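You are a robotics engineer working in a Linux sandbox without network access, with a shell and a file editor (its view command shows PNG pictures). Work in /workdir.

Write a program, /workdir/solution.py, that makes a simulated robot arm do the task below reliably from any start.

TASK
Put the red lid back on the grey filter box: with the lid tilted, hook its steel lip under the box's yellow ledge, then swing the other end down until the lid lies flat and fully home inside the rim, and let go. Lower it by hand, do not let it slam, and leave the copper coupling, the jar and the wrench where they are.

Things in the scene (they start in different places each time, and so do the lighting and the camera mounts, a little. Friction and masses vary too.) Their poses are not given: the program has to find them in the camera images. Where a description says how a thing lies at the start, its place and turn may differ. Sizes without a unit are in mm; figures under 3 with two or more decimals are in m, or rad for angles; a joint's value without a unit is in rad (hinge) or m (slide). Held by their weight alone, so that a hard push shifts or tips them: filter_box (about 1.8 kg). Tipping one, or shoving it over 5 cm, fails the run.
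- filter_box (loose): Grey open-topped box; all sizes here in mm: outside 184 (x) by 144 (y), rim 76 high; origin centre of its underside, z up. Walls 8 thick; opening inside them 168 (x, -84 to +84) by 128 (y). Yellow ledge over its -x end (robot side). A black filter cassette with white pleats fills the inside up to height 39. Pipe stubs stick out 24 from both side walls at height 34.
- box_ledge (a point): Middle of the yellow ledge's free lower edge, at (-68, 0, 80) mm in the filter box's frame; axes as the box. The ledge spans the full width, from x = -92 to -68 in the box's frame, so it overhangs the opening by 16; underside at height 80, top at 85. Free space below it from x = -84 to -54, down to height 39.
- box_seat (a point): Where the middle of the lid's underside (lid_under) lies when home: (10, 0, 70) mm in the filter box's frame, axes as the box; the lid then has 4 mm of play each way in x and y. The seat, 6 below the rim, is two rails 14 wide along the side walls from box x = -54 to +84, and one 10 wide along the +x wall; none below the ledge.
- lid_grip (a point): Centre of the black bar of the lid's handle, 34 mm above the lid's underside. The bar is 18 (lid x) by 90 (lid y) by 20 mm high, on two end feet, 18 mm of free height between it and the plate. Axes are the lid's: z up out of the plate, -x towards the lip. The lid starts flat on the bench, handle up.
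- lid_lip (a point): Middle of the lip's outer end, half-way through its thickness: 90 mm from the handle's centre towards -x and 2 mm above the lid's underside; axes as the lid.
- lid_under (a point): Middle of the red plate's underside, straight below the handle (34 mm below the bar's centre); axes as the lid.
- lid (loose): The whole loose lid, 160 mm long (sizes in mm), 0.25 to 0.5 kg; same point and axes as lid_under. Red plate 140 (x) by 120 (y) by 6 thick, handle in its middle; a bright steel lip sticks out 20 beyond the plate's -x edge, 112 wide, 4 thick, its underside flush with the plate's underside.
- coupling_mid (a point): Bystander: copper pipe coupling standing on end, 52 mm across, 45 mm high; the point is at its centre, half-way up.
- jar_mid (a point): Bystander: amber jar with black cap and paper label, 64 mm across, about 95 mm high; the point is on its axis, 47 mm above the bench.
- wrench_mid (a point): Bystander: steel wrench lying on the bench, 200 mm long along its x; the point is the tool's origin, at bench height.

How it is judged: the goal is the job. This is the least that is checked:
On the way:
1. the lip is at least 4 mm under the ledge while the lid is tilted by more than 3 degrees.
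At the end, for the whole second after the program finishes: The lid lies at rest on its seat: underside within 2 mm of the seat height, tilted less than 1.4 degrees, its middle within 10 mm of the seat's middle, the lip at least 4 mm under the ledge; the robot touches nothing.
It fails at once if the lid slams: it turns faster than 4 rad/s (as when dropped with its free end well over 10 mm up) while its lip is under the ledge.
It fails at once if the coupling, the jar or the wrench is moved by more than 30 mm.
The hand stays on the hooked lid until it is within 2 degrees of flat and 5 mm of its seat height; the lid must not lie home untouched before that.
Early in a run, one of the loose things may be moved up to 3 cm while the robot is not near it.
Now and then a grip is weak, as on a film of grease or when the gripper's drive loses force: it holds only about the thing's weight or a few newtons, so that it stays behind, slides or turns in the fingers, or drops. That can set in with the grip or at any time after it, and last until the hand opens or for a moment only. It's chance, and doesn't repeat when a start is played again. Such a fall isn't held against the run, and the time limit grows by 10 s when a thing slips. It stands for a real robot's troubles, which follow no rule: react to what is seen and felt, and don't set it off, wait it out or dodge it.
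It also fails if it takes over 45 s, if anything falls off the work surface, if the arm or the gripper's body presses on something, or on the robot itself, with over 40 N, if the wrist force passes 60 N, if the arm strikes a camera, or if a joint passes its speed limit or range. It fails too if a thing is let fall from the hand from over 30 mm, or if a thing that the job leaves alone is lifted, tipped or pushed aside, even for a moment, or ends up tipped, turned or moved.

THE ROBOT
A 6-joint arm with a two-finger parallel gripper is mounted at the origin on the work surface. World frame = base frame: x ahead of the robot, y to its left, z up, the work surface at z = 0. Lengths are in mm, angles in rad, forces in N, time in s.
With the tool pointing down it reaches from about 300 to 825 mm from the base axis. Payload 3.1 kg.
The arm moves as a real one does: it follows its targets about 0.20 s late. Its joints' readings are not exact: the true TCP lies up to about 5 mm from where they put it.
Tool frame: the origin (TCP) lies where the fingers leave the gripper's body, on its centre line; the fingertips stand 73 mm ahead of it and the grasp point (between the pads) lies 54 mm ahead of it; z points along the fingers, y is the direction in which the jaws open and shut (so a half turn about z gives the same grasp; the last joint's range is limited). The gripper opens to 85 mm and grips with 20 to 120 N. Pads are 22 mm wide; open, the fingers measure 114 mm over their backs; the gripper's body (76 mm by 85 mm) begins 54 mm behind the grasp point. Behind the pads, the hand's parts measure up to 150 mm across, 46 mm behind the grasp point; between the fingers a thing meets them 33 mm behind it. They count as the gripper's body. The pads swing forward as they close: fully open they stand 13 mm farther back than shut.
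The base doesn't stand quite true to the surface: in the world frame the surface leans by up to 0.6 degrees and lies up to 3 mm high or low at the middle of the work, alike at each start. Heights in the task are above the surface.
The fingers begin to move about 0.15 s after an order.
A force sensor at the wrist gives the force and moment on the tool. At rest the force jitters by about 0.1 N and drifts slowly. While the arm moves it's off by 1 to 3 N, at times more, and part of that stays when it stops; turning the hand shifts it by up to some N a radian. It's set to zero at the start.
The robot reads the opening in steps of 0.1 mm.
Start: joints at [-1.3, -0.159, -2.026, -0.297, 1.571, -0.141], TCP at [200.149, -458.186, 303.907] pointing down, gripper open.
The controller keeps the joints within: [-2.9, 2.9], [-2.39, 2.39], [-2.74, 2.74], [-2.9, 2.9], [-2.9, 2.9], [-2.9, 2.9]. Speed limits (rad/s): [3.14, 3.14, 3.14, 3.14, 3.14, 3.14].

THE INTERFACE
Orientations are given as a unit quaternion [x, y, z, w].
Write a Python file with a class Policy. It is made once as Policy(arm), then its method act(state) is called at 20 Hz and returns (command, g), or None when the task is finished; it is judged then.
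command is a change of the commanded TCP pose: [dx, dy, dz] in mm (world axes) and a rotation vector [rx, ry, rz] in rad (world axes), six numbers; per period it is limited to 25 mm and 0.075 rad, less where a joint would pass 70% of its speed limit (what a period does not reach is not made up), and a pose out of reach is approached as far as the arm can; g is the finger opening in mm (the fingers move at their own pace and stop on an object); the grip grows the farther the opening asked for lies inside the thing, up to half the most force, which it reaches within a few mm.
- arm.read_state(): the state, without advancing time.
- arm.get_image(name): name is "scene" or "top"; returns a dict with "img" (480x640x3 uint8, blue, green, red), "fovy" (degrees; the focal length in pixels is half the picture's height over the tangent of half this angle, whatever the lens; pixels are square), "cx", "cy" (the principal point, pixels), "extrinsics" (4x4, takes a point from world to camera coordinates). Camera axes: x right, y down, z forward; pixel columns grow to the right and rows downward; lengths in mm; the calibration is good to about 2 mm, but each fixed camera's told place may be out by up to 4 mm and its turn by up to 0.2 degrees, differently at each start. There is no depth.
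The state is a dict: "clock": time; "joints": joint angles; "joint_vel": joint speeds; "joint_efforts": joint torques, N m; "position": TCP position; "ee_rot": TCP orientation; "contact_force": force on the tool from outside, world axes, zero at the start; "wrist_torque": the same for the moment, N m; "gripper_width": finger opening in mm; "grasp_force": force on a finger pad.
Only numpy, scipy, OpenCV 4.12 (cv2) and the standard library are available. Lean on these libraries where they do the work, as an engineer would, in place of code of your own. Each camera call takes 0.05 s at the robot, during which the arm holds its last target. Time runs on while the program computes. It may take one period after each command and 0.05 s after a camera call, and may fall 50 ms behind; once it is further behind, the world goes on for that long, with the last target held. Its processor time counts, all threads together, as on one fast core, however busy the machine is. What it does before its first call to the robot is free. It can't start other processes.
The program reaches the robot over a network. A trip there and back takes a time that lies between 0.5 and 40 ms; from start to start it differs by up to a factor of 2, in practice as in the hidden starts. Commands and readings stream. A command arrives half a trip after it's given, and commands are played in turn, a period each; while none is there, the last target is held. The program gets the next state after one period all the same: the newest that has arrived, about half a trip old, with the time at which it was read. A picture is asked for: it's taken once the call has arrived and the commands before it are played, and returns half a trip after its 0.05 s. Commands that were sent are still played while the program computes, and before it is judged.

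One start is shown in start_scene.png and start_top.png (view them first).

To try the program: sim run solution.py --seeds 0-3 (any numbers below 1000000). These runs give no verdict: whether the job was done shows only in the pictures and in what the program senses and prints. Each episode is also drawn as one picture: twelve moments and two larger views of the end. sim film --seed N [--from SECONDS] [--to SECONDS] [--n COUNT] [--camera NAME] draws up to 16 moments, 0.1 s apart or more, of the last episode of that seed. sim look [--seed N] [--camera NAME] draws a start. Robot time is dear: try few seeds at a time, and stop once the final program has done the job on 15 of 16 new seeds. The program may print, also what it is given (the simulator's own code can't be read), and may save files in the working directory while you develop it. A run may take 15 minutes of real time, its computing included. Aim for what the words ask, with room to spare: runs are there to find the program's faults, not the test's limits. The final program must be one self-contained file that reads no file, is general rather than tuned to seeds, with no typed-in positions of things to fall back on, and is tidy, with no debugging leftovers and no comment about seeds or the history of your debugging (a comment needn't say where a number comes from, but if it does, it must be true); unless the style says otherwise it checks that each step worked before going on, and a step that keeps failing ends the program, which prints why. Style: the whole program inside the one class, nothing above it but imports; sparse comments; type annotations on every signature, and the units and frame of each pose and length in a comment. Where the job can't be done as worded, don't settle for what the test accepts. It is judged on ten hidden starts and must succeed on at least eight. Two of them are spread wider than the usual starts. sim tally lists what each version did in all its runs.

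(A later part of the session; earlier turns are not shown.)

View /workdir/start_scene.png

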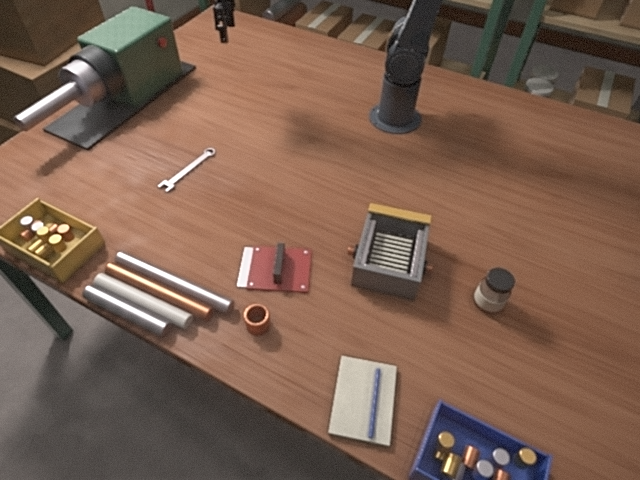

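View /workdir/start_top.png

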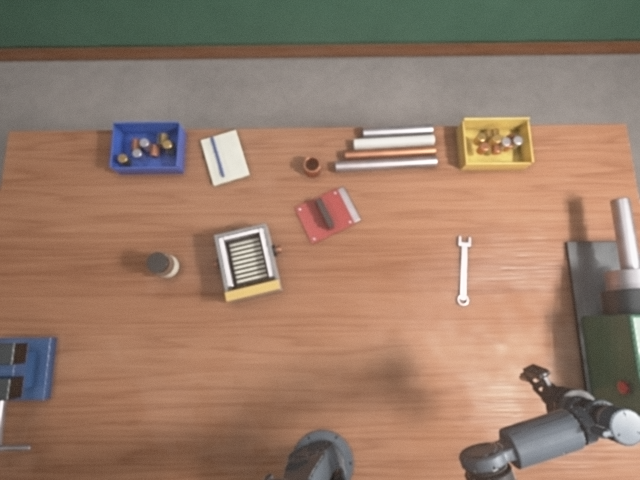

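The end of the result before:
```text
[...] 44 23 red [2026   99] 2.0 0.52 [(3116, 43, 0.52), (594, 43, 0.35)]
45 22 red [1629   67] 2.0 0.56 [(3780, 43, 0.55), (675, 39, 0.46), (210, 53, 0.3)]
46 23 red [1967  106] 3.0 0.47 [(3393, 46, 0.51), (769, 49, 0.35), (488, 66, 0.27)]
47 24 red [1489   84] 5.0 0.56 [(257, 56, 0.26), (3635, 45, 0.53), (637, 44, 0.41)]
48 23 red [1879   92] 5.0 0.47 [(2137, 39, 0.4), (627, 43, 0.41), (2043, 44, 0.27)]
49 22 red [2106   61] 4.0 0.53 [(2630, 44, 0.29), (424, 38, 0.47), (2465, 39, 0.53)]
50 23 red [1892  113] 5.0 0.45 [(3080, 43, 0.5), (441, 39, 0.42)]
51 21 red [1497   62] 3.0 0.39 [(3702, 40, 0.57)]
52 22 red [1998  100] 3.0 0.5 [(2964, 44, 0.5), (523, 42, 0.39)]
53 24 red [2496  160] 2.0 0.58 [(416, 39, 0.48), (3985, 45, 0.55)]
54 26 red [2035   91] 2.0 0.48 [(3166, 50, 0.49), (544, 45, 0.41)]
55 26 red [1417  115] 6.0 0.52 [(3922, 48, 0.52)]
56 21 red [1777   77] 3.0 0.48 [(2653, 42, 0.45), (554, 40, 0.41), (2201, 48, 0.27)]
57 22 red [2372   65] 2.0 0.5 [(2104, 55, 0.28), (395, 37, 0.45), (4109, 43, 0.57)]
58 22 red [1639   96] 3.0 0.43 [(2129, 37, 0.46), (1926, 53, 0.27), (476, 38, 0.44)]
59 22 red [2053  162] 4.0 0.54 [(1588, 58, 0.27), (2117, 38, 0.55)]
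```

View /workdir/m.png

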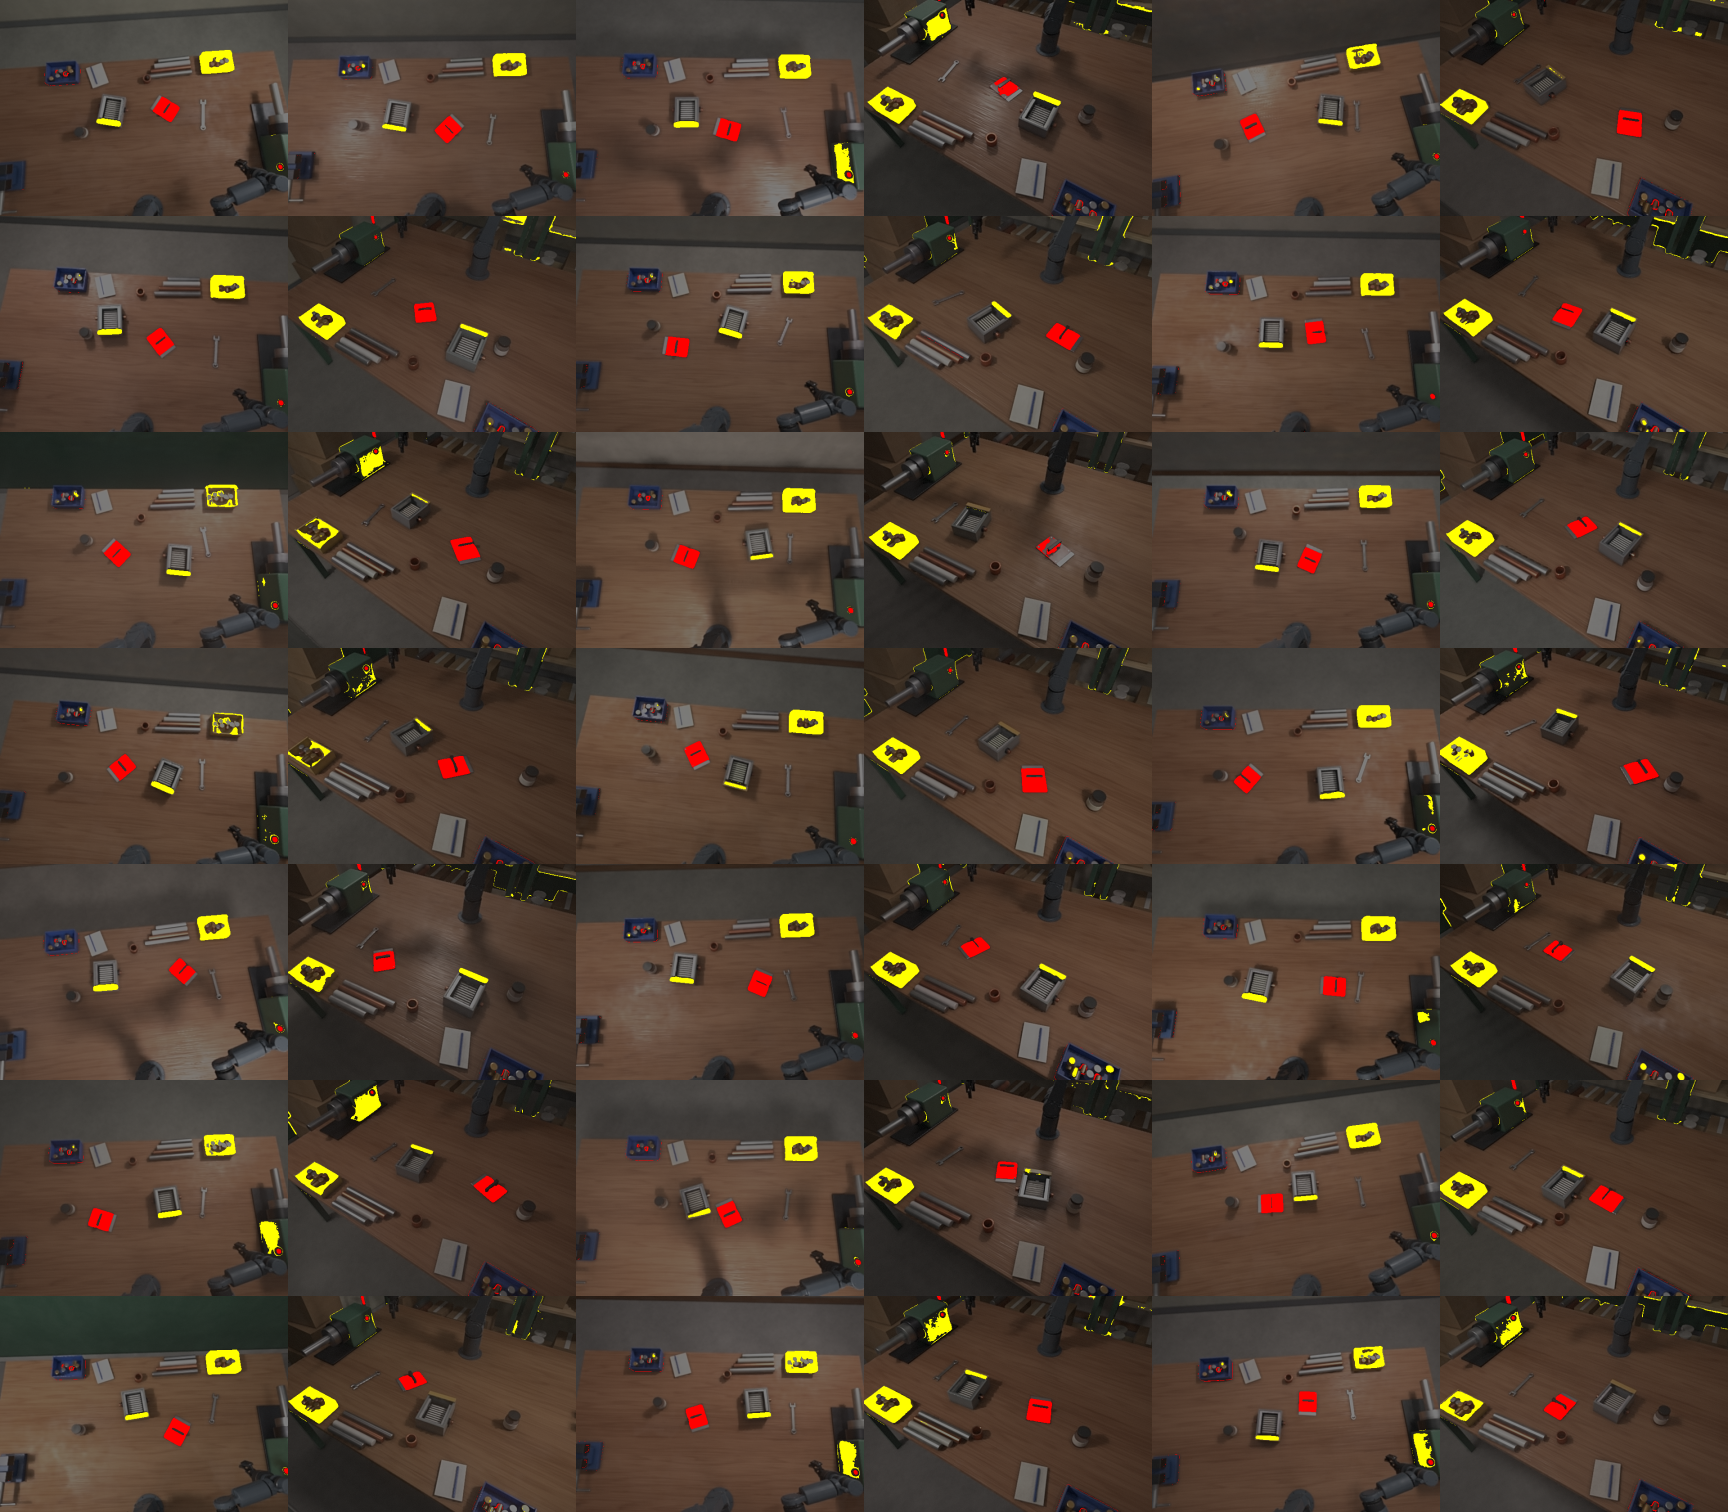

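```bash
cd /workdir; cat > vis.py <<'E'
import cv2
import numpy as np
from scipy.spatial.transform import Rotation


class Policy:
    # Blocks (x0, x1, y0, y1, z0, z1, material), mm in the thing's own frame.
    LID = [(-70, 70, -60, 60, 0, 6, 0), (-90, -70, -56, 56, 0, 4, 1), (-9, 9, -45, 45, 24, 44, 2),
           (-9, 9, -45, -35, 6, 24, 2), (-9, 9, 35, 45, 6, 24, 2)] + [
           (x - 3.5, x + 3.5, y - 3.5, y + 3.5, 7, 7, 3) for x in (-58, 58) for y in (-48, 48)]
    BOX = [(-92, 92, -72, -64, 0, 76, 4), (-92, 92, 64, 72, 0, 76, 4), (-92, -84, -72, 72, 0, 76, 4),
           (84, 92, -72, 72, 0, 76, 4), (-92, -84, -72, 72, 76, 80, 4), (-92, -68, -72, 72, 80, 85, 5),
           (-54, 84, -64, -50, 64, 70, 6), (-54, 84, 50, 64, 64, 70, 6), (74, 84, -64, 64, 64, 70, 6),
           (-84, 84, -64, 64, 39, 39, 7), (-68, 68, -46, 46, 40, 40, 8)]
    IGNORED = 8
    FINE = 4

    @staticmethod
    def pose(position, rotvec=(0, 0, 0)):
        pose = np.eye(4)
        pose[:3, :3] = cv2.Rodrigues(np.array(rotvec, float))[0]
        pose[:3, 3] = position
        return pose

    @staticmethod
    def rotvec(pose):
        return Rotation.from_matrix(pose[:3, :3]).as_rotvec()

    def nudged(self, pose, step):
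        out = pose @ self.pose((0, 0, 0), step[3:])
        out[:3, 3] += step[:3]
        return out

    @staticmethod
    def corners(blocks):
        return np.array([[(x, y, z, 1) for x in b[0:2] for y in b[2:4] for z in b[4:6]] for b in blocks], float)

    def view(self, shot):
        f = shot['img'].shape[0] / 2 / np.tan(np.radians(shot['fovy']) / 2)
        k = np.array([[f, 0, shot['cx']], [0, f, shot['cy']], [0, 0, 1]])
        return {'img': shot['img'].astype(np.float32), 'P': k @ np.array(shot['extrinsics'])[:3]}

    @staticmethod
    def project(P, points):
        p = points @ P.T
        return p[..., :2] / p[..., 2:]

    def draw(self, P, blocks, pose, label, near):
        """Z-buffer the blocks into label (material and face) and near (inverse depth)."""
        Q = P @ pose
        rays = np.linalg.inv(Q[:, :3])
        eye = -rays @ Q[:, 3]
        pixels = self.project(Q, self.corners(blocks)).reshape(-1, 2, 2, 2, 2)
        for block, px in zip(blocks, pixels):
            for axis in range(3) if block[5] > block[4] else (2,):
                side = int(eye[axis] > block[2 * axis + 1])
                if not side and eye[axis] >= block[2 * axis]:
                    continue
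                quad = px.take(side, axis).reshape(4, 2)[[0, 1, 3, 2]]
                u0, v0 = np.maximum(quad.min(0), 0).astype(int)
                u1, v1 = np.minimum(quad.max(0) + 2, label.shape[::-1]).astype(int)
                if u1 <= u0 or v1 <= v0:
                    continue
                inside = np.zeros((v1 - v0, u1 - u0), np.uint8)
                cv2.fillConvexPoly(inside, np.rint((quad - (u0, v0)) * 16).astype(np.int32), 1, shift=4)
                a, b, c = (rays[axis] / (block[2 * axis + side] - eye[axis])).astype(np.float32)
                depth = a * np.arange(u0, u1, dtype=np.float32) + (b * np.arange(v0, v1, dtype=np.float32) + c)[:, None]
                front = inside.view(bool) & (depth > near[v0:v1, u0:u1])
                np.copyto(near[v0:v1, u0:u1], depth, where=front)
                np.copyto(label[v0:v1, u0:u1], 1 + 3 * block[6] + axis, where=front)

    def matcher(self, view, blocks, pose, others, blur, fine, window=None):
        """Return a function giving the robust mismatch of a pose with the picture, and its normal equations."""
        outline = self.project(view['P'] @ pose, self.corners(blocks if window is None else window)).reshape(-1, 2)
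        margin = int(4 + 2 * blur)
        u0, v0 = np.maximum(outline.min(0) - margin, 0).astype(int)
        u1, v1 = np.minimum(outline.max(0) + margin + 1, view['img'].shape[1::-1]).astype(int)
        h, w = v1 - v0, u1 - u0
        P = np.array([[fine, 0, fine * (0.5 - u0) - 0.5], [0, fine, fine * (0.5 - v0) - 0.5], [0, 0, 1]]) @ view['P']
        empty = np.zeros((h * fine, w * fine), np.uint8), np.zeros((h * fine, w * fine), np.float32)
        for other in others:
            self.draw(P, *other, *empty)

        def render(at):
            label, near = empty[0].copy(), empty[1].copy()
            self.draw(P, blocks, at, label, near)
            return label

        region = np.zeros((h, w), np.uint8)
        cv2.fillConvexPoly(region, cv2.convexHull(np.rint(outline - (u0, v0)).astype(np.int32)), 1)
        region = cv2.dilate(region, cv2.getStructuringElement(cv2.MORPH_ELLIPSE, (2 * margin + 1,) * 2))
        ignored = (render(pose) > 3 * self.IGNORED)[fine // 2::fine, fine // 2::fine]
        used = (region > 0) & (cv2.dilate(ignored.astype(np.uint8), np.ones((3, 3))) == 0)
        mask = used.astype(np.float32)[..., None]
        sigmas = blur, 2 * blur + 1.5
        sums = [cv2.GaussianBlur(mask, (0, 0), s)[used][:, None] for s in sigmas]

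        def band(img):
            img = img * mask
            sharp, soft = (cv2.GaussianBlur(img, (0, 0), s).reshape(h, w, -1)[used] / n for s, n in zip(sigmas, sums))
            return sharp - soft

        def lens(img):
            return cv2.GaussianBlur(img, (0, 0), self.LENS).reshape(h, w, -1)

        seen = band(view['img'][v0:v1, u0:u1])
        cell = (np.arange(h * fine)[:, None] // fine * w + np.arange(w * fine) // fine).ravel()
        count = 3 * self.IGNORED + 4

        def match(at, axes=()):
            label = render(at).ravel()
            cover = np.bincount(cell * count + label, minlength=h * w * count).reshape(h, w, count)
            faces = 1 + np.flatnonzero(np.bincount(label, minlength=2)[1:] > 0)
            basis = band(lens(cover[..., faces].astype(np.float32) / fine ** 2))
            weight = np.ones((len(seen), 1), np.float32)
            for _ in range(3):
                colours = np.linalg.solve((basis * weight).T @ basis + 0.02 * np.eye(len(faces)), (basis * weight).T @ seen).astype(np.float32)
                error = seen - basis @ colours
                size = (error ** 2).sum(1, keepdims=True) / self.NOISE ** 2
                weight = 1 / (1 + size)
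            gain = float(np.log1p((seen ** 2).sum(1) / self.NOISE ** 2).sum() - np.log1p(size).sum())
            self.dbg = (used, seen, error, view['img'][v0:v1, u0:u1])
            table = np.zeros((256, 1, 3), np.float32)
            table[faces, 0] = colours

            def paint(step):
                img = cv2.LUT(cv2.merge([render(self.nudged(at, step))] * 3), table)
                return cv2.resize(img, (w, h), interpolation=cv2.INTER_AREA)

            slope = np.zeros((6, seen.size), np.float32)
            root = np.sqrt(weight) / self.NOISE
            for axis in axes:
                step = np.eye(6)[axis] * blur * (1 if axis < 3 else 0.02)
                slope[axis] = (band(lens(paint(step) - paint(-step))) * root).ravel() / (2 * step[axis])
            return gain, slope @ slope.T, slope @ (error * root).ravel()
        return match
    LENS=0.8
    NOISE=8.0

    def refine(self, views, blocks, pose, spread, others=(), blurs=(2.0, 2.0, 1.2, 0.7, 0.7)):
        spread = np.array(spread, float)
        axes = np.flatnonzero(spread)
        prior = np.diag(30 / spread[axes] ** 2)
        step = np.zeros(6)
        for blur in blurs:
            at = self.nudged(pose, step)
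            terms = [self.matcher(v, blocks, at, others, blur, 4 if blur < 1 else 2)(at, axes) for v in views]
            gain, normal, pull = (sum(t) for t in zip(*terms))
            step[axes] += np.linalg.solve(normal[np.ix_(axes, axes)] + prior, pull[axes] - prior @ step[axes])
            if self.V: print('   ',blur,round(gain),step.round(3))
        return self.nudged(pose, step), gain
    V=False
E
cat > t1.py <<'E'
import cv2,numpy as np,pickle,glob,time
from vis import Policy
cv2.setNumThreads(1)
p=Policy();p.V=True
def back(P,uv,z):
    H=np.c_[P[:,:2],P[:,2]*z+P[:,3]];return cv2.perspectiveTransform(np.float64(uv).reshape(-1,1,2),np.linalg.inv(H))[:,0]
def show(p):
    u,s,e,im=p.dbg;a=np.zeros(im.shape)+128;b=a.copy();a[u]=128+2*s;b[u]=128+2*e
    o=np.zeros((130,390,3));o[:im.shape[0],:im.shape[1]*3]=np.hstack([im,a,b])[:130,:390];return o
rows=[];rect=[]
init=[((266+.0,0),),]
for f,(lu,ly,bu,by) in zip(sorted(glob.glob('data/g*.pkl')),[((205,266),196,(367,236),-17),((360,246),-88,(218,302),17)]):
    d=pickle.load(open(f,'rb'));V={n:p.view(d[n][0]) for n in('top','scene')}
    L=p.pose((*back(V['top']['P'],lu,6)[0],0),(0,0,np.radians(ly)));B=p.pose((*back(V['top']['P'],bu,76)[0],0),(0,0,np.radians(by)))
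    r=[];rr=[]
    for bl,X,z in((p.LID,L,6),(p.BOX,B,72)):
      for n in V:
        t=time.process_time();X2,g=p.refine([V[n]],bl,X,(20,20,0,0,0,.3),blurs=(3,3,2,2,1.2,.7,.7,.7));print(n,X2[:3,3].round(1),np.degrees(p.rotvec(X2)).round(2),g,time.process_time()-t)
        r.append(show(p))
        Q=V[n]['P']@X2;H=np.c_[Q[:,:2],Q[:,2]*z+Q[:,3]]@np.array([[.5,0,-110],[0,.5,-110],[0,0,1]])
        rr.append(cv2.warpPerspective(np.mean([x['img'] for x in d[n]],0),H,(440,440),flags=cv2.INTER_CUBIC|cv2.WARP_INVERSE_MAP))
    rows.append(np.vstack(r));rect.append(np.hstack(rr))
cv2.imwrite('m.png',cv2.resize(np.hstack(rows).clip(0,255),None,fx=2.5,fy=2.5,interpolation=cv2.INTER_NEAREST))
cv2.imwrite('z.png',np.vstack(rect))
E
python3 t1.py
```

View /workdir/m.png

View /workdir/z.png

```text
    3 3455 [-1.566 -0.399  0.     0.     0.     0.046]
    3 3949 [-2.853 -0.438  0.     0.     0.     0.061]
    2 3641 [-3.49  -0.398  0.     0.     0.     0.069]
    2 3709 [-3.865 -0.321  0.     0.     0.     0.075]
    1.2 2963 [-3.9    0.059  0.     0.     0.     0.074]
    0.7 2370 [-3.858  0.297  0.     0.     0.     0.073]
    0.7 2384 [-3.834  0.443  0.     0.     0.     0.074]
    0.7 2377 [-3.876  0.535  0.     0.     0.     0.074]
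top [535.9 311.8   0. ] [  -0.     -0.   -159.77] 2377.00146484375 0.18233127999999998
    3 3190 [-0.731  0.163  0.     0.     0.     0.021]
    3 3522 [-1.526 -0.082  0.     0.     0.     0.047]
    2 2604 [-1.449 -0.2    0.     0.     0.     0.052]
    2 2746 [-1.598 -0.023  0.     0.     0.     0.054]
    1.2 1290 [-1.591  0.432  0.     0.     0.     0.049]
    0.7 517 [-1.568  1.143  0.     0.     0.     0.046]
    0.7 579 [-1.648  1.686  0.     0.     0.     0.045]
    0.7 618 [-1.67   2.02   0.     0.     0.     0.044]
scene [538.1 313.2   0. ] [  -0.     -0.   -161.48] 617.94677734375 0.0877124199999999
    3 6662 [ 0.496 -0.138  0.     0.     0.    -0.024]
    3 7114 [ 1.007 -0.232  0.     0.     0.    -0.036]
    2 6369 [ 1.469  0.139  0.     0.     0.    -0.04 ]
    2 6457 [ 1.939  0.368  0.     0.     0.    -0.043]
    1.2 5124 [ 2.195  0.524  0.     0.     0.    -0.042]
    0.7 3528 [ 2.511  0.713  0.     0.     0.    -0.042]
    0.7 3657 [ 2.796  0.734  0.     0.     0.    -0.042]
    0.7 3791 [ 2.988  0.717  0.     0.     0.    -0.042]
top [ 603.4 -144.     0. ] [  0.    0.  -19.4] 3790.62451171875 0.11864716000000008
    3 6449 [-0.57  -0.21   0.     0.     0.    -0.011]
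    3 6582 [-1.089 -0.338  0.     0.     0.    -0.017]
    2 5450 [-1.794 -0.165  0.     0.     0.    -0.023]
    2 5699 [-2.48  -0.408  0.     0.     0.    -0.028]
    1.2 4387 [-3.001 -0.348  0.     0.     0.    -0.03 ]
    0.7 3199 [-3.269 -0.606  0.     0.     0.    -0.033]
    0.7 3325 [-3.599 -0.609  0.     0.     0.    -0.035]
    0.7 3403 [-3.729 -0.812  0.     0.     0.    -0.038]
scene [ 596.6 -145.5    0. ] [  0.     0.   -19.16] 3403.392578125 0.15832628000000004
    3 2615 [ 0.305 -0.909  0.     0.     0.     0.04 ]
    3 2949 [ 0.234 -1.845  0.     0.     0.     0.055]
    2 2563 [-0.23  -2.529  0.     0.     0.     0.055]
    2 2632 [-0.009 -3.05   0.     0.     0.     0.058]
    1.2 2169 [-0.209 -3.498  0.     0.     0.     0.06 ]
    0.7 1721 [-0.138 -4.     0.     0.     0.     0.059]
    0.7 1785 [-0.09  -4.342  0.     0.     0.     0.06 ]
    0.7 1813 [-0.038 -4.601  0.     0.     0.     0.061]
top [ 582.1 -127.5    0. ] [  0.     0.   -84.53] 1812.57373046875 0.07097328999999997
    3 2189 [ 2.437 -1.929  0.     0.     0.     0.023]
    3 2499 [ 4.295 -4.894  0.     0.     0.     0.041]
    2 2216 [ 5.815 -6.935  0.     0.     0.     0.054]
    2 2965 [ 6.605 -7.537  0.     0.     0.     0.06 ]
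    1.2 2179 [ 6.731 -8.544  0.     0.     0.     0.063]
    0.7 1696 [ 6.865 -9.094  0.     0.     0.     0.065]
    0.7 1798 [ 7.009 -9.558  0.     0.     0.     0.063]
    0.7 1874 [ 7.033 -9.953  0.     0.     0.     0.063]
scene [ 589.2 -132.9    0. ] [  0.     0.   -84.38] 1873.943359375 0.08690628
    3 6550 [ 0.268 -0.336  0.     0.     0.     0.004]
    3 6658 [ 0.464 -0.672  0.     0.     0.     0.007]
    2 6376 [ 0.613 -0.75   0.     0.     0.     0.008]
    2 6440 [ 0.716 -0.796  0.     0.     0.     0.008]
    1.2 5266 [ 0.679 -0.672  0.     0.     0.     0.008]
    0.7 3783 [ 0.604 -0.487  0.     0.     0.     0.009]
    0.7 3884 [ 0.519 -0.281  0.     0.     0.     0.009]
    0.7 3930 [ 0.451 -0.098  0.     0.     0.     0.009]
top [430.7 274.4   0. ] [ 0.    0.   17.53] 3929.50048828125 0.13185616999999983
    3 6201 [ 0.224 -0.151  0.     0.     0.     0.008]
    3 5883 [ 1.195 -0.972  0.     0.     0.     0.01 ]
    2 5563 [ 1.895 -1.169  0.     0.     0.     0.014]
    2 5762 [ 2.582 -1.424  0.     0.     0.     0.017]
    1.2 5160 [ 2.803 -1.69   0.     0.     0.     0.018]
    0.7 3862 [ 3.058 -1.917  0.     0.     0.     0.019]
    0.7 4034 [ 3.273 -2.227  0.     0.     0.     0.02 ]
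    0.7 4324 [ 3.521 -2.469  0.     0.     0.     0.019]
scene [433.8 272.1   0. ] [ 0.   0.  18.1] 4324.0009765625 0.13780996
[ WARN:0@1.213] global loadsave.cpp:1063 imwrite_ Unsupported depth image for selected encoder is fallbacked to CV_8U.
```

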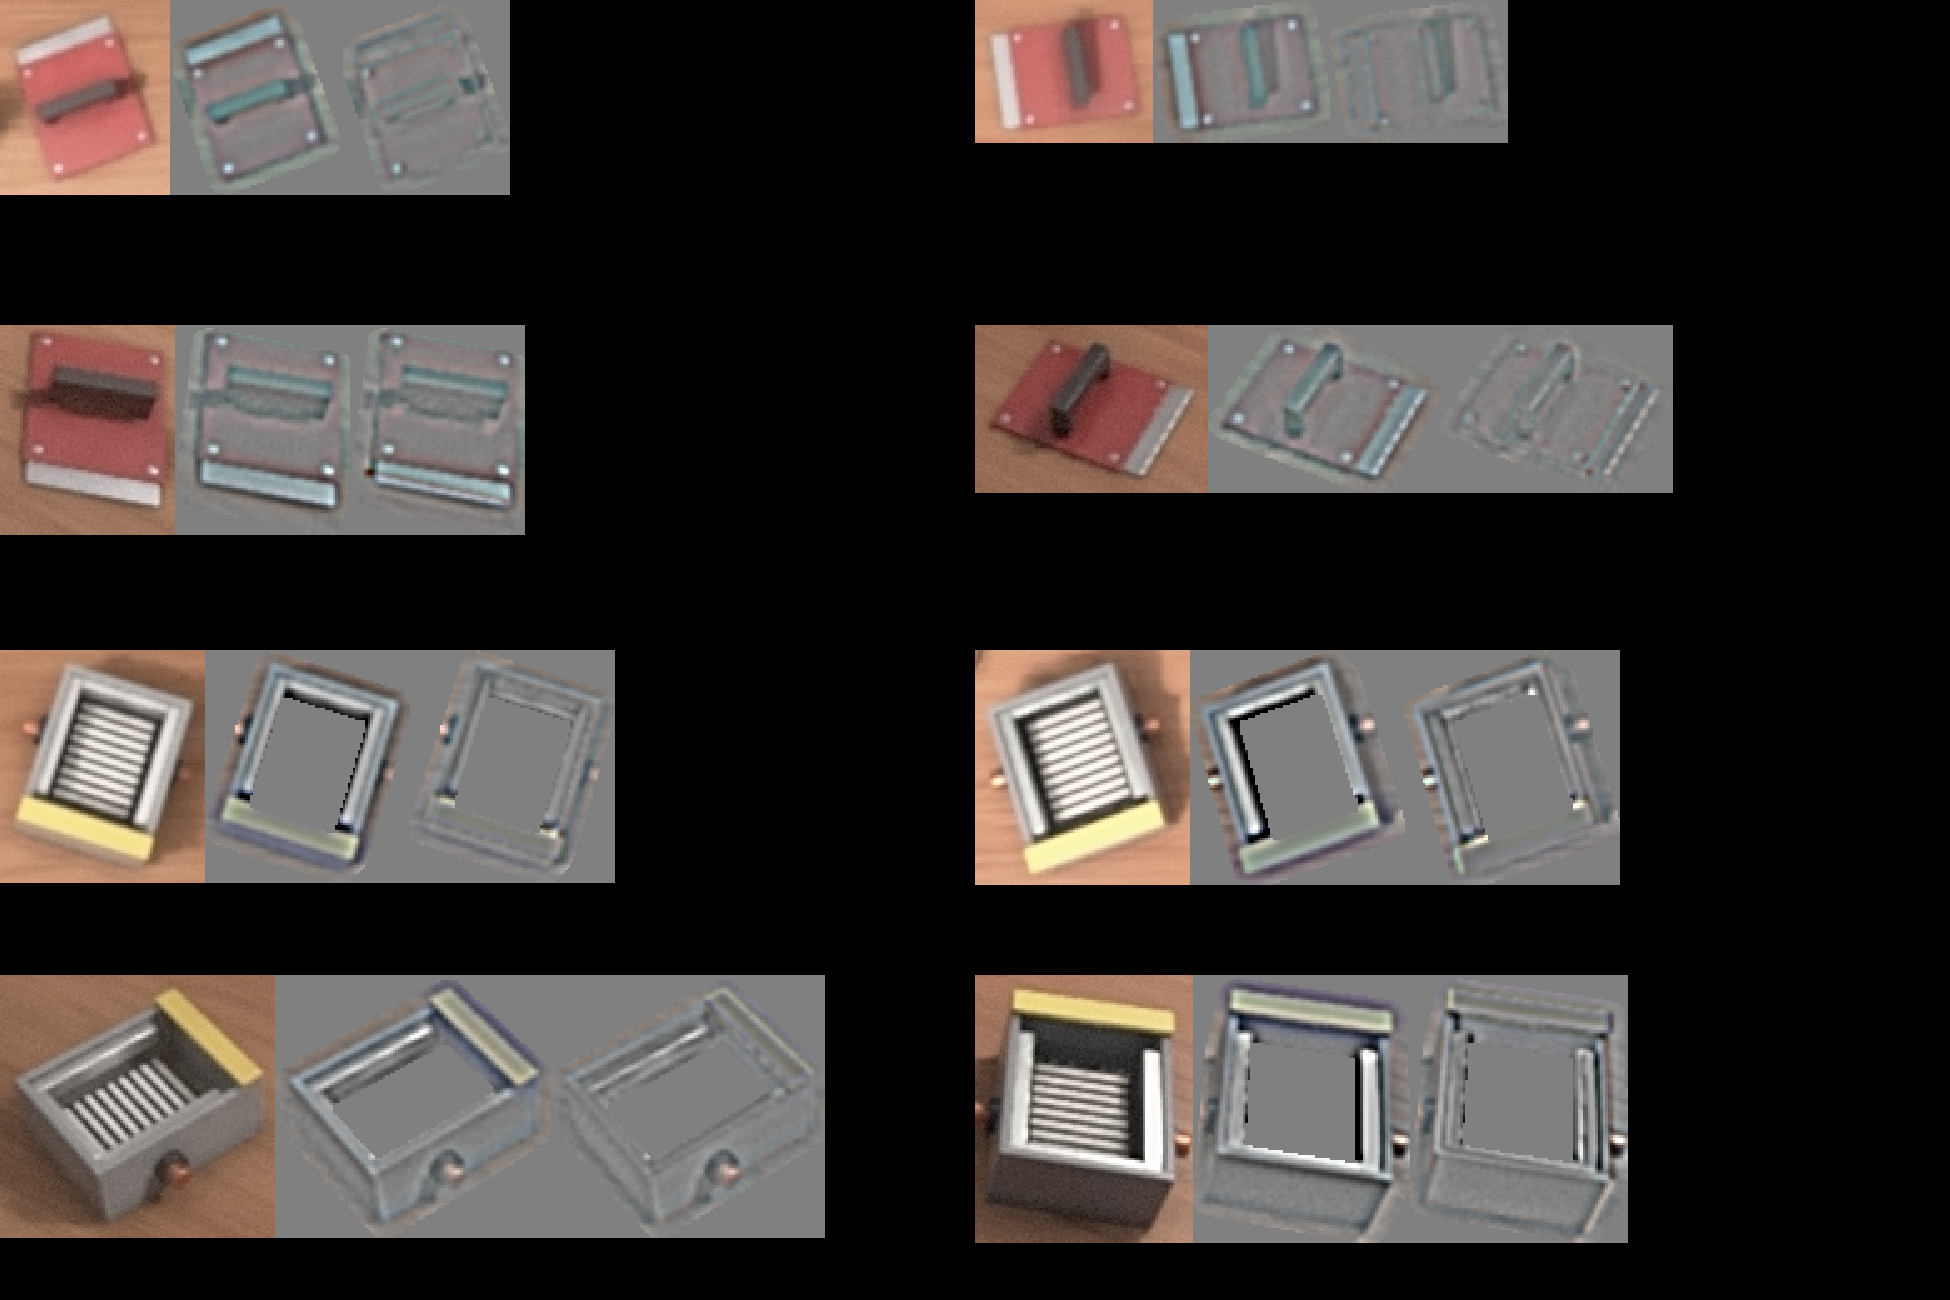

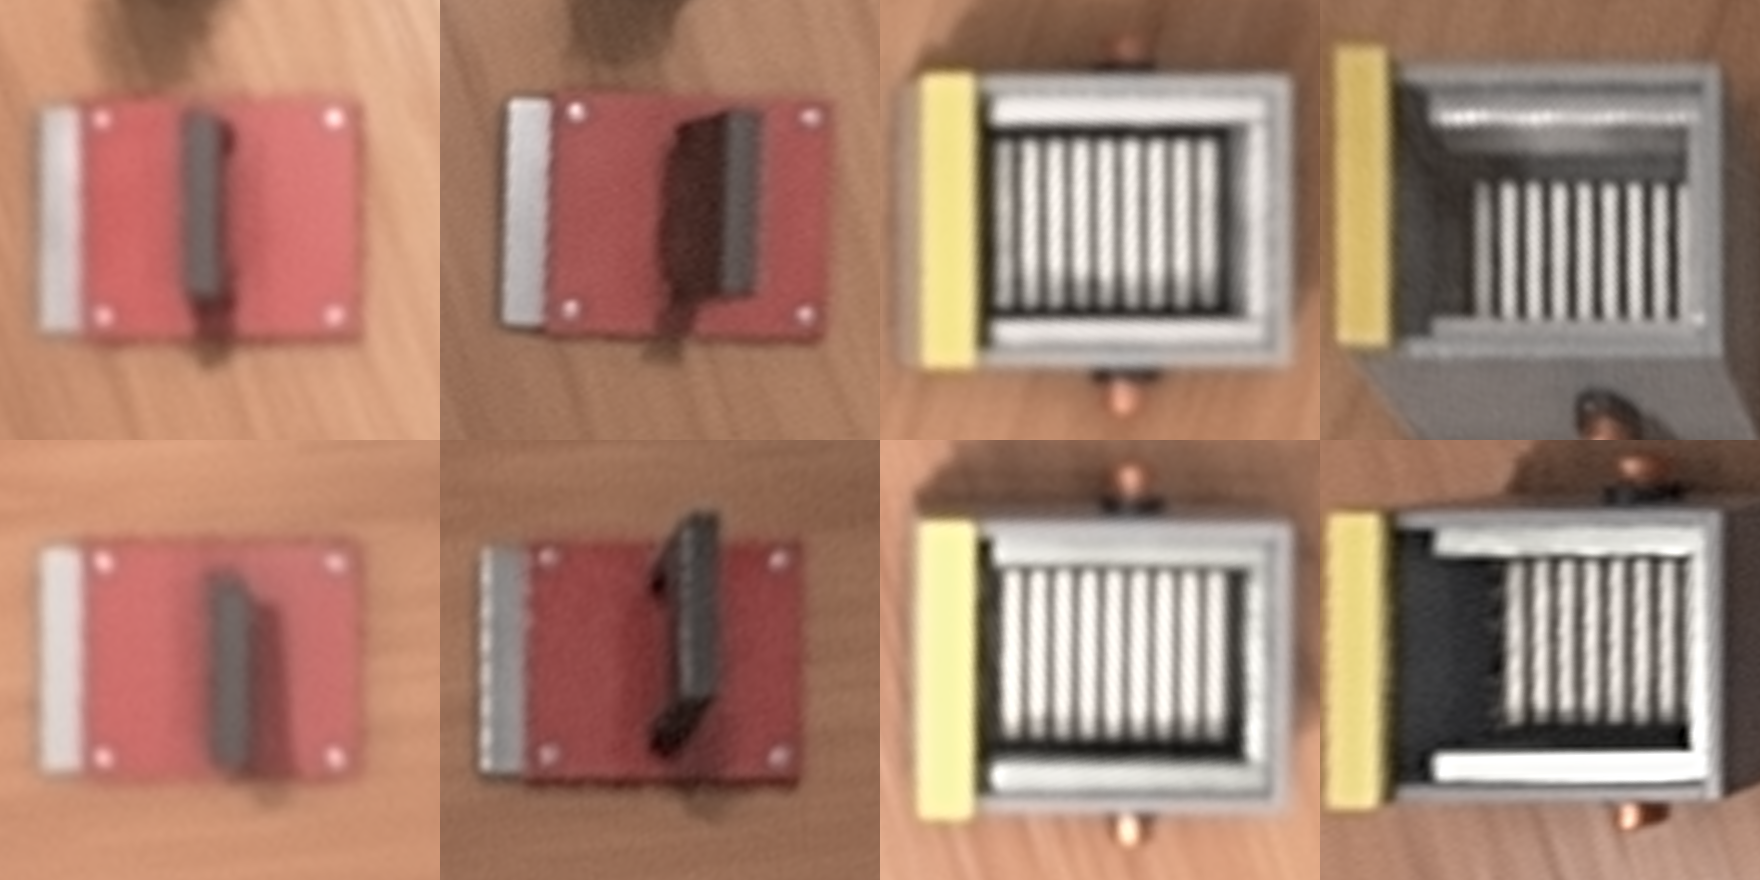

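```bash
cd /workdir; python3 - <<'E'
s=open('vis.py').read()
a=s.index('    def matcher'); 
s=s[:a]+'''    def compare(self, view, blocks, pose, others, blur, axes=(), reach=0):
        outline = self.project(view['P'] @ pose, self.corners(blocks)).reshape(-1, 2)
        margin, fine = int(4 + 2 * blur), 4 if blur < 1 else 2
        u0, v0 = np.floor(outline.min(0)).astype(int) - margin
        w, h = np.ceil(outline.max(0)).astype(int) + margin + 1 - (u0, v0)
        P = np.array([[fine, 0, fine * (0.5 - u0) - 0.5], [0, fine, fine * (0.5 - v0) - 0.5], [0, 0, 1]]) @ view['P']
        backdrop = np.zeros((h * fine, w * fine), np.uint8), np.zeros((h * fine, w * fine), np.float32)
        for other in others:
            self.draw(P, *other, *backdrop)

        def render(step):
            label, near = backdrop[0].copy(), backdrop[1].copy()
            self.draw(P, blocks, self.nudged(pose, step), label, near)
            return label

        label = render(np.zeros(6))
        cell = np.arange(h * fine)[:, None] // fine * w + np.arange(w * fine) // fine
        count = 3 * self.IGNORED + 4
        cover = np.bincount((cell * count + label).ravel(), minlength=h * w * count).reshape(h, w, count)
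        cover = cover.astype(np.float32) / fine ** 2
        faces = 1 + np.flatnonzero(cover[..., 1:].sum((0, 1)) > 3)
        used = np.zeros((h, w), np.uint8)
        cv2.fillConvexPoly(used, cv2.convexHull(np.rint(outline - (u0, v0)).astype(np.int32)), 1)
        used = cv2.dilate(used, cv2.getStructuringElement(cv2.MORPH_ELLIPSE, (2 * margin + 1,) * 2)) > 0
        used &= cover[..., -3:].sum(2) == 0
        mask = used.astype(np.float32)[..., None]
        sigmas = blur, 2 * blur + 1.5
        sums = [cv2.GaussianBlur(mask, (0, 0), s)[used][:, None] for s in sigmas]

        def band(img):
            img = img.reshape(h, w, -1) * mask
            sharp, soft = (cv2.GaussianBlur(img, (0, 0), s).reshape(h, w, -1)[used] / n for s, n in zip(sigmas, sums))
            return sharp - soft

        basis = band(cv2.GaussianBlur(cover[..., faces], (0, 0), self.LENS))
        ridge = 0.02 * np.eye(len(faces), dtype=np.float32)
        patch = cv2.getRectSubPix(view['img'], (int(w + 2 * reach), int(h + 2 * reach)), (u0 + (w - 1) / 2, v0 + (h - 1) / 2))
        patch = patch.astype(np.float32)
        shift = np.zeros(2, int)
        if reach:
            edges = cv2.GaussianBlur(patch, (0, 0), sigmas[0]) - cv2.GaussianBlur(patch, (0, 0), sigmas[1])
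            edges /= np.sqrt(self.NOISE ** 2 + (edges ** 2).sum(2, keepdims=True)) ** 0.5
            modes = np.zeros((len(faces), h, w), np.float32)
            modes[:, used] = np.linalg.solve(np.linalg.cholesky(basis.T @ basis + 10 * ridge), basis.T)
            energy = sum(cv2.matchTemplate(e, m, cv2.TM_CCORR) ** 2 for e in cv2.split(edges) for m in modes)
            shift = np.array(cv2.minMaxLoc(energy)[3])
        seen = band(patch[shift[1]:shift[1] + h, shift[0]:shift[0] + w])
        root = np.ones((len(seen), 1), np.float32)
        for _ in range(4):
            fitted = basis * root
            solver = np.linalg.inv(fitted.T @ fitted + ridge) @ fitted.T
            colours = solver @ (seen * root)
            error = seen - basis @ colours
            size = (error ** 2).sum(1, keepdims=True) / self.NOISE ** 2
            root = 1 / np.sqrt(1 + size)
        total = np.log1p((seen ** 2).sum(1) / self.NOISE ** 2).sum()
        gain = total - np.log1p(size).sum()
        self.dbg = (used, seen, error, patch[shift[1]:shift[1] + h, shift[0]:shift[0] + w])
        table = np.zeros((256, 1, 3), np.float32)
        table[faces, 0] = colours
        slope = np.zeros((6, seen.size), np.float32)
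        for axis in axes:
            step = np.eye(6)[axis] * (blur + 0.5) * (1 if axis < 3 else 0.02)
            change = np.subtract(*(cv2.resize(cv2.LUT(cv2.merge([render(s)] * 3), table), (w, h), interpolation=cv2.INTER_AREA) for s in (step, -step)))
            change = band(cv2.GaussianBlur(change, (0, 0), self.LENS)) * root / (2 * step[axis] * self.NOISE)
            slope[axis] = (change - fitted @ (solver @ change)).ravel()
        return {'gain': gain, 'total': total, 'normal': slope @ slope.T, 'pull': slope @ (error * root).ravel() / self.NOISE, 'shift': shift - reach}
    LENS=0.8
    NOISE=8.0

    def back(self, P, pixels, z):
        plane = np.c_[P[:, :2], P[:, 2] * z + P[:, 3]]
        return self.project(np.linalg.inv(plane), np.c_[pixels, np.ones(len(pixels))])

    def search(self, view, blocks, pose, others, reach):
        shift = self.compare(view, blocks, pose, others, 1.2, reach=reach)['shift']
        centre = pose @ self.corners(blocks).mean((0, 1))
        moved = self.back(view['P'], [self.project(view['P'], centre) + shift], centre[2])[0] - centre[:2]
        return self.pose((*moved, 0)) @ pose

    def refine(self, views, blocks, pose, spread, others=(), blurs=(1.2, 1.2, 0.7, 0.7)):
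        spread = np.array(spread, float)
        axes = np.flatnonzero(spread)
        prior = np.diag(10 / spread[axes] ** 2)
        step = np.zeros(6)
        for blur in blurs:
            terms = [self.compare(v, blocks, self.nudged(pose, step), others, blur, axes) for v in views]
            gain, total, normal, pull = (sum(t[k] for t in terms) for k in ('gain', 'total', 'normal', 'pull'))
            step[axes] += 1.4 * np.linalg.solve(normal[np.ix_(axes, axes)] + prior, pull[axes] - prior @ step[axes])
            if self.V: print('   ',blur,round(gain),round(gain/total,2),step.round(3), np.sqrt(np.diag(np.linalg.inv(normal[np.ix_(axes, axes)]))).round(4))
        return self.nudged(pose, step), gain/total
    V=False
'''
s=s.replace("shot['img'].astype(np.float32)","shot['img']").replace("(-68, 68, -46, 46, 40, 40, 8)","(-62, 62, -47, 47, 40, 40, 8)").replace("64, 70, 6)","60, 70, 6)")
open('vis.py','w').write(s)
t=open('t1.py').read()
t=t.replace("X2,g=p.refine([V[n]],bl,X,(20,20,0,0,0,.3),blurs=(3,3,2,2,1.2,.7,.7,.7))","X1=p.search(V[n],bl,X,(),20);print(time.process_time()-t);X2,g=p.refine([V[n]],bl,X1,(20,20,0,0,0,.3),blurs=(1.2,1.2,.7,.7,.7,.7))")
open('t1.py','w').write(t)
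E
python3 t1.py
```

View /workdir/m.png

```text
0.20747928999999998
    1.2 2212 0.48 [-0.879 -0.435  0.     0.     0.     0.053] [0.1173 0.143  0.0026]
    1.2 2875 0.62 [-1.108 -0.086  0.     0.     0.     0.069] [0.0829 0.1096 0.0018]
    0.7 2304 0.58 [-0.932  0.555  0.     0.     0.     0.072] [0.0659 0.0925 0.0013]
    0.7 2375 0.6 [-0.878  0.759  0.     0.     0.     0.074] [0.0667 0.0936 0.0013]
    0.7 2366 0.59 [-0.988  0.728  0.     0.     0.     0.074] [0.0675 0.0922 0.0013]
    0.7 2367 0.59 [-1.007  0.741  0.     0.     0.     0.074] [0.0674 0.0895 0.0013]
top [535.9 311.9   0. ] [  -0.     -0.   -159.77] 0.5931831 0.46318972999999997
0.09653788000000008
    1.2 2389 0.38 [ 1.727 -1.769  0.     0.     0.     0.062] [0.1168 0.1557 0.0024]
    1.2 3621 0.57 [ 2.15  -2.613  0.     0.     0.     0.07 ] [0.067  0.0892 0.0011]
    0.7 2842 0.51 [ 2.239 -2.98   0.     0.     0.     0.071] [0.0563 0.0778 0.0009]
    0.7 2823 0.51 [ 2.248 -2.944  0.     0.     0.     0.072] [0.059  0.0775 0.001 ]
    0.7 2841 0.51 [ 2.255 -3.026  0.     0.     0.     0.071] [0.0587 0.0776 0.0009]
    0.7 2814 0.51 [ 2.246 -2.952  0.     0.     0.     0.072] [0.0607 0.078  0.001 ]
scene [525.1 310.9   0. ] [  -0.     -0.   -159.85] 0.50726813 0.3489443400000001
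0.0968184700000001
    1.2 4515 0.5 [-1.063 -0.294  0.     0.     0.    -0.021] [0.0951 0.0679 0.0011]
    1.2 5065 0.56 [-1.333 -1.123  0.     0.     0.    -0.034] [0.0843 0.0619 0.0009]
    0.7 3973 0.52 [-1.221 -1.589  0.     0.     0.    -0.04 ] [0.0687 0.0527 0.0007]
    0.7 4170 0.55 [-1.341 -1.756  0.     0.     0.    -0.042] [0.0661 0.0478 0.0007]
    0.7 4189 0.55 [-1.282 -1.865  0.     0.     0.    -0.042] [0.0637 0.0476 0.0007]
    0.7 4216 0.56 [-1.315 -1.873  0.     0.     0.    -0.043] [0.0649 0.0469 0.0007]
top [ 604.8 -144.1    0. ] [  0.     0.   -19.45] 0.55796134 0.4341574799999999
0.09659502000000009
    1.2 4302 0.48 [ 0.068 -0.376  0.     0.     0.    -0.021] [0.0969 0.0921 0.0013]
    1.2 4735 0.53 [-0.459 -1.115  0.     0.     0.    -0.032] [0.0722 0.0868 0.0011]
    0.7 3337 0.43 [-0.489 -1.357  0.     0.     0.    -0.037] [0.0625 0.0788 0.001 ]
    0.7 3389 0.44 [-0.512 -1.307  0.     0.     0.    -0.039] [0.0654 0.0787 0.0009]
    0.7 3357 0.43 [-0.329 -1.36   0.     0.     0.    -0.039] [0.0625 0.0733 0.0009]
    0.7 3406 0.44 [-0.42  -1.419  0.     0.     0.    -0.039] [0.05   0.0693 0.0009]
scene [ 596.1 -146.     0. ] [  0.     0.   -19.24] 0.44007075 0.5189067900000004
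0.07114483999999965
    1.2 1810 0.48 [ 0.006 -0.272  0.     0.     0.     0.043] [0.2107 0.1718 0.0027]
    1.2 2228 0.59 [0.066 0.545 0.    0.    0.    0.062] [0.1913 0.1703 0.002 ]
    0.7 1841 0.57 [0.404 0.535 0.    0.    0.    0.061] [0.1324 0.1237 0.0015]
    0.7 1852 0.58 [0.449 0.517 0.    0.    0.    0.061] [0.1298 0.1221 0.0015]
    0.7 1854 0.58 [0.42  0.558 0.    0.    0.    0.06 ] [0.1283 0.1237 0.0015]
    0.7 1855 0.58 [0.409 0.551 0.    0.    0.    0.06 ] [0.1301 0.122  0.0015]
top [ 582.3 -128.2    0. ] [  0.     0.   -84.55] 0.5790697 0.2933992799999996
0.09490482
    1.2 1995 0.48 [0.77  0.33  0.    0.    0.    0.074] [0.1552 0.1676 0.0029]
    1.2 2731 0.65 [0.419 0.025 0.    0.    0.    0.067] [0.099  0.114  0.0016]
    0.7 2095 0.54 [0.443 0.135 0.    0.    0.    0.069] [0.0782 0.1027 0.0013]
    0.7 2094 0.54 [0.39  0.188 0.    0.    0.    0.069] [0.0782 0.1056 0.0013]
    0.7 2100 0.54 [0.374 0.165 0.    0.    0.    0.069] [0.078  0.1066 0.0013]
    0.7 2114 0.55 [0.359 0.101 0.    0.    0.    0.069] [0.0764 0.1034 0.0013]
scene [ 589.7 -135.2    0. ] [  0.     0.   -84.04] 0.5487771 0.35212739000000015
0.09473866999999991
    1.2 5403 0.56 [0.053 0.049 0.    0.    0.    0.005] [0.0841 0.0471 0.0008]
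    1.2 5392 0.55 [0.167 0.136 0.    0.    0.    0.007] [0.0844 0.0466 0.0007]
    0.7 3790 0.44 [0.164 0.655 0.    0.    0.    0.009] [0.0732 0.0498 0.0007]
    0.7 4028 0.47 [0.183 1.086 0.    0.    0.    0.011] [0.064  0.0439 0.0006]
    0.7 4139 0.48 [0.166 1.354 0.    0.    0.    0.011] [0.0565 0.0429 0.0006]
    0.7 4159 0.48 [0.109 1.452 0.    0.    0.    0.012] [0.0544 0.045  0.0006]
top [433.1 276.    0. ] [ 0.    0.   17.68] 0.48413253 0.4517973500000001
0.09084165999999971
    1.2 7796 0.57 [ 0.239 -0.182  0.     0.     0.     0.005] [0.0536 0.035  0.0006]
    1.2 7888 0.57 [ 0.266 -0.28   0.     0.     0.     0.01 ] [0.0506 0.0394 0.0006]
    0.7 5845 0.5 [-0.    -0.224  0.     0.     0.     0.012] [0.046  0.0359 0.0006]
    0.7 5904 0.5 [-0.18  -0.139  0.     0.     0.     0.013] [0.0468 0.0363 0.0005]
    0.7 5940 0.5 [-0.361 -0.062  0.     0.     0.     0.014] [0.0461 0.035  0.0005]
    0.7 6023 0.51 [-0.506 -0.005  0.     0.     0.     0.014] [0.046  0.0344 0.0005]
scene [436.  269.6   0. ] [ 0.    0.   17.82] 0.5094735 0.4639910699999996
[ WARN:0@1.246] global loadsave.cpp:1063 imwrite_ Unsupported depth image for selected encoder is fallbacked to CV_8U.
```

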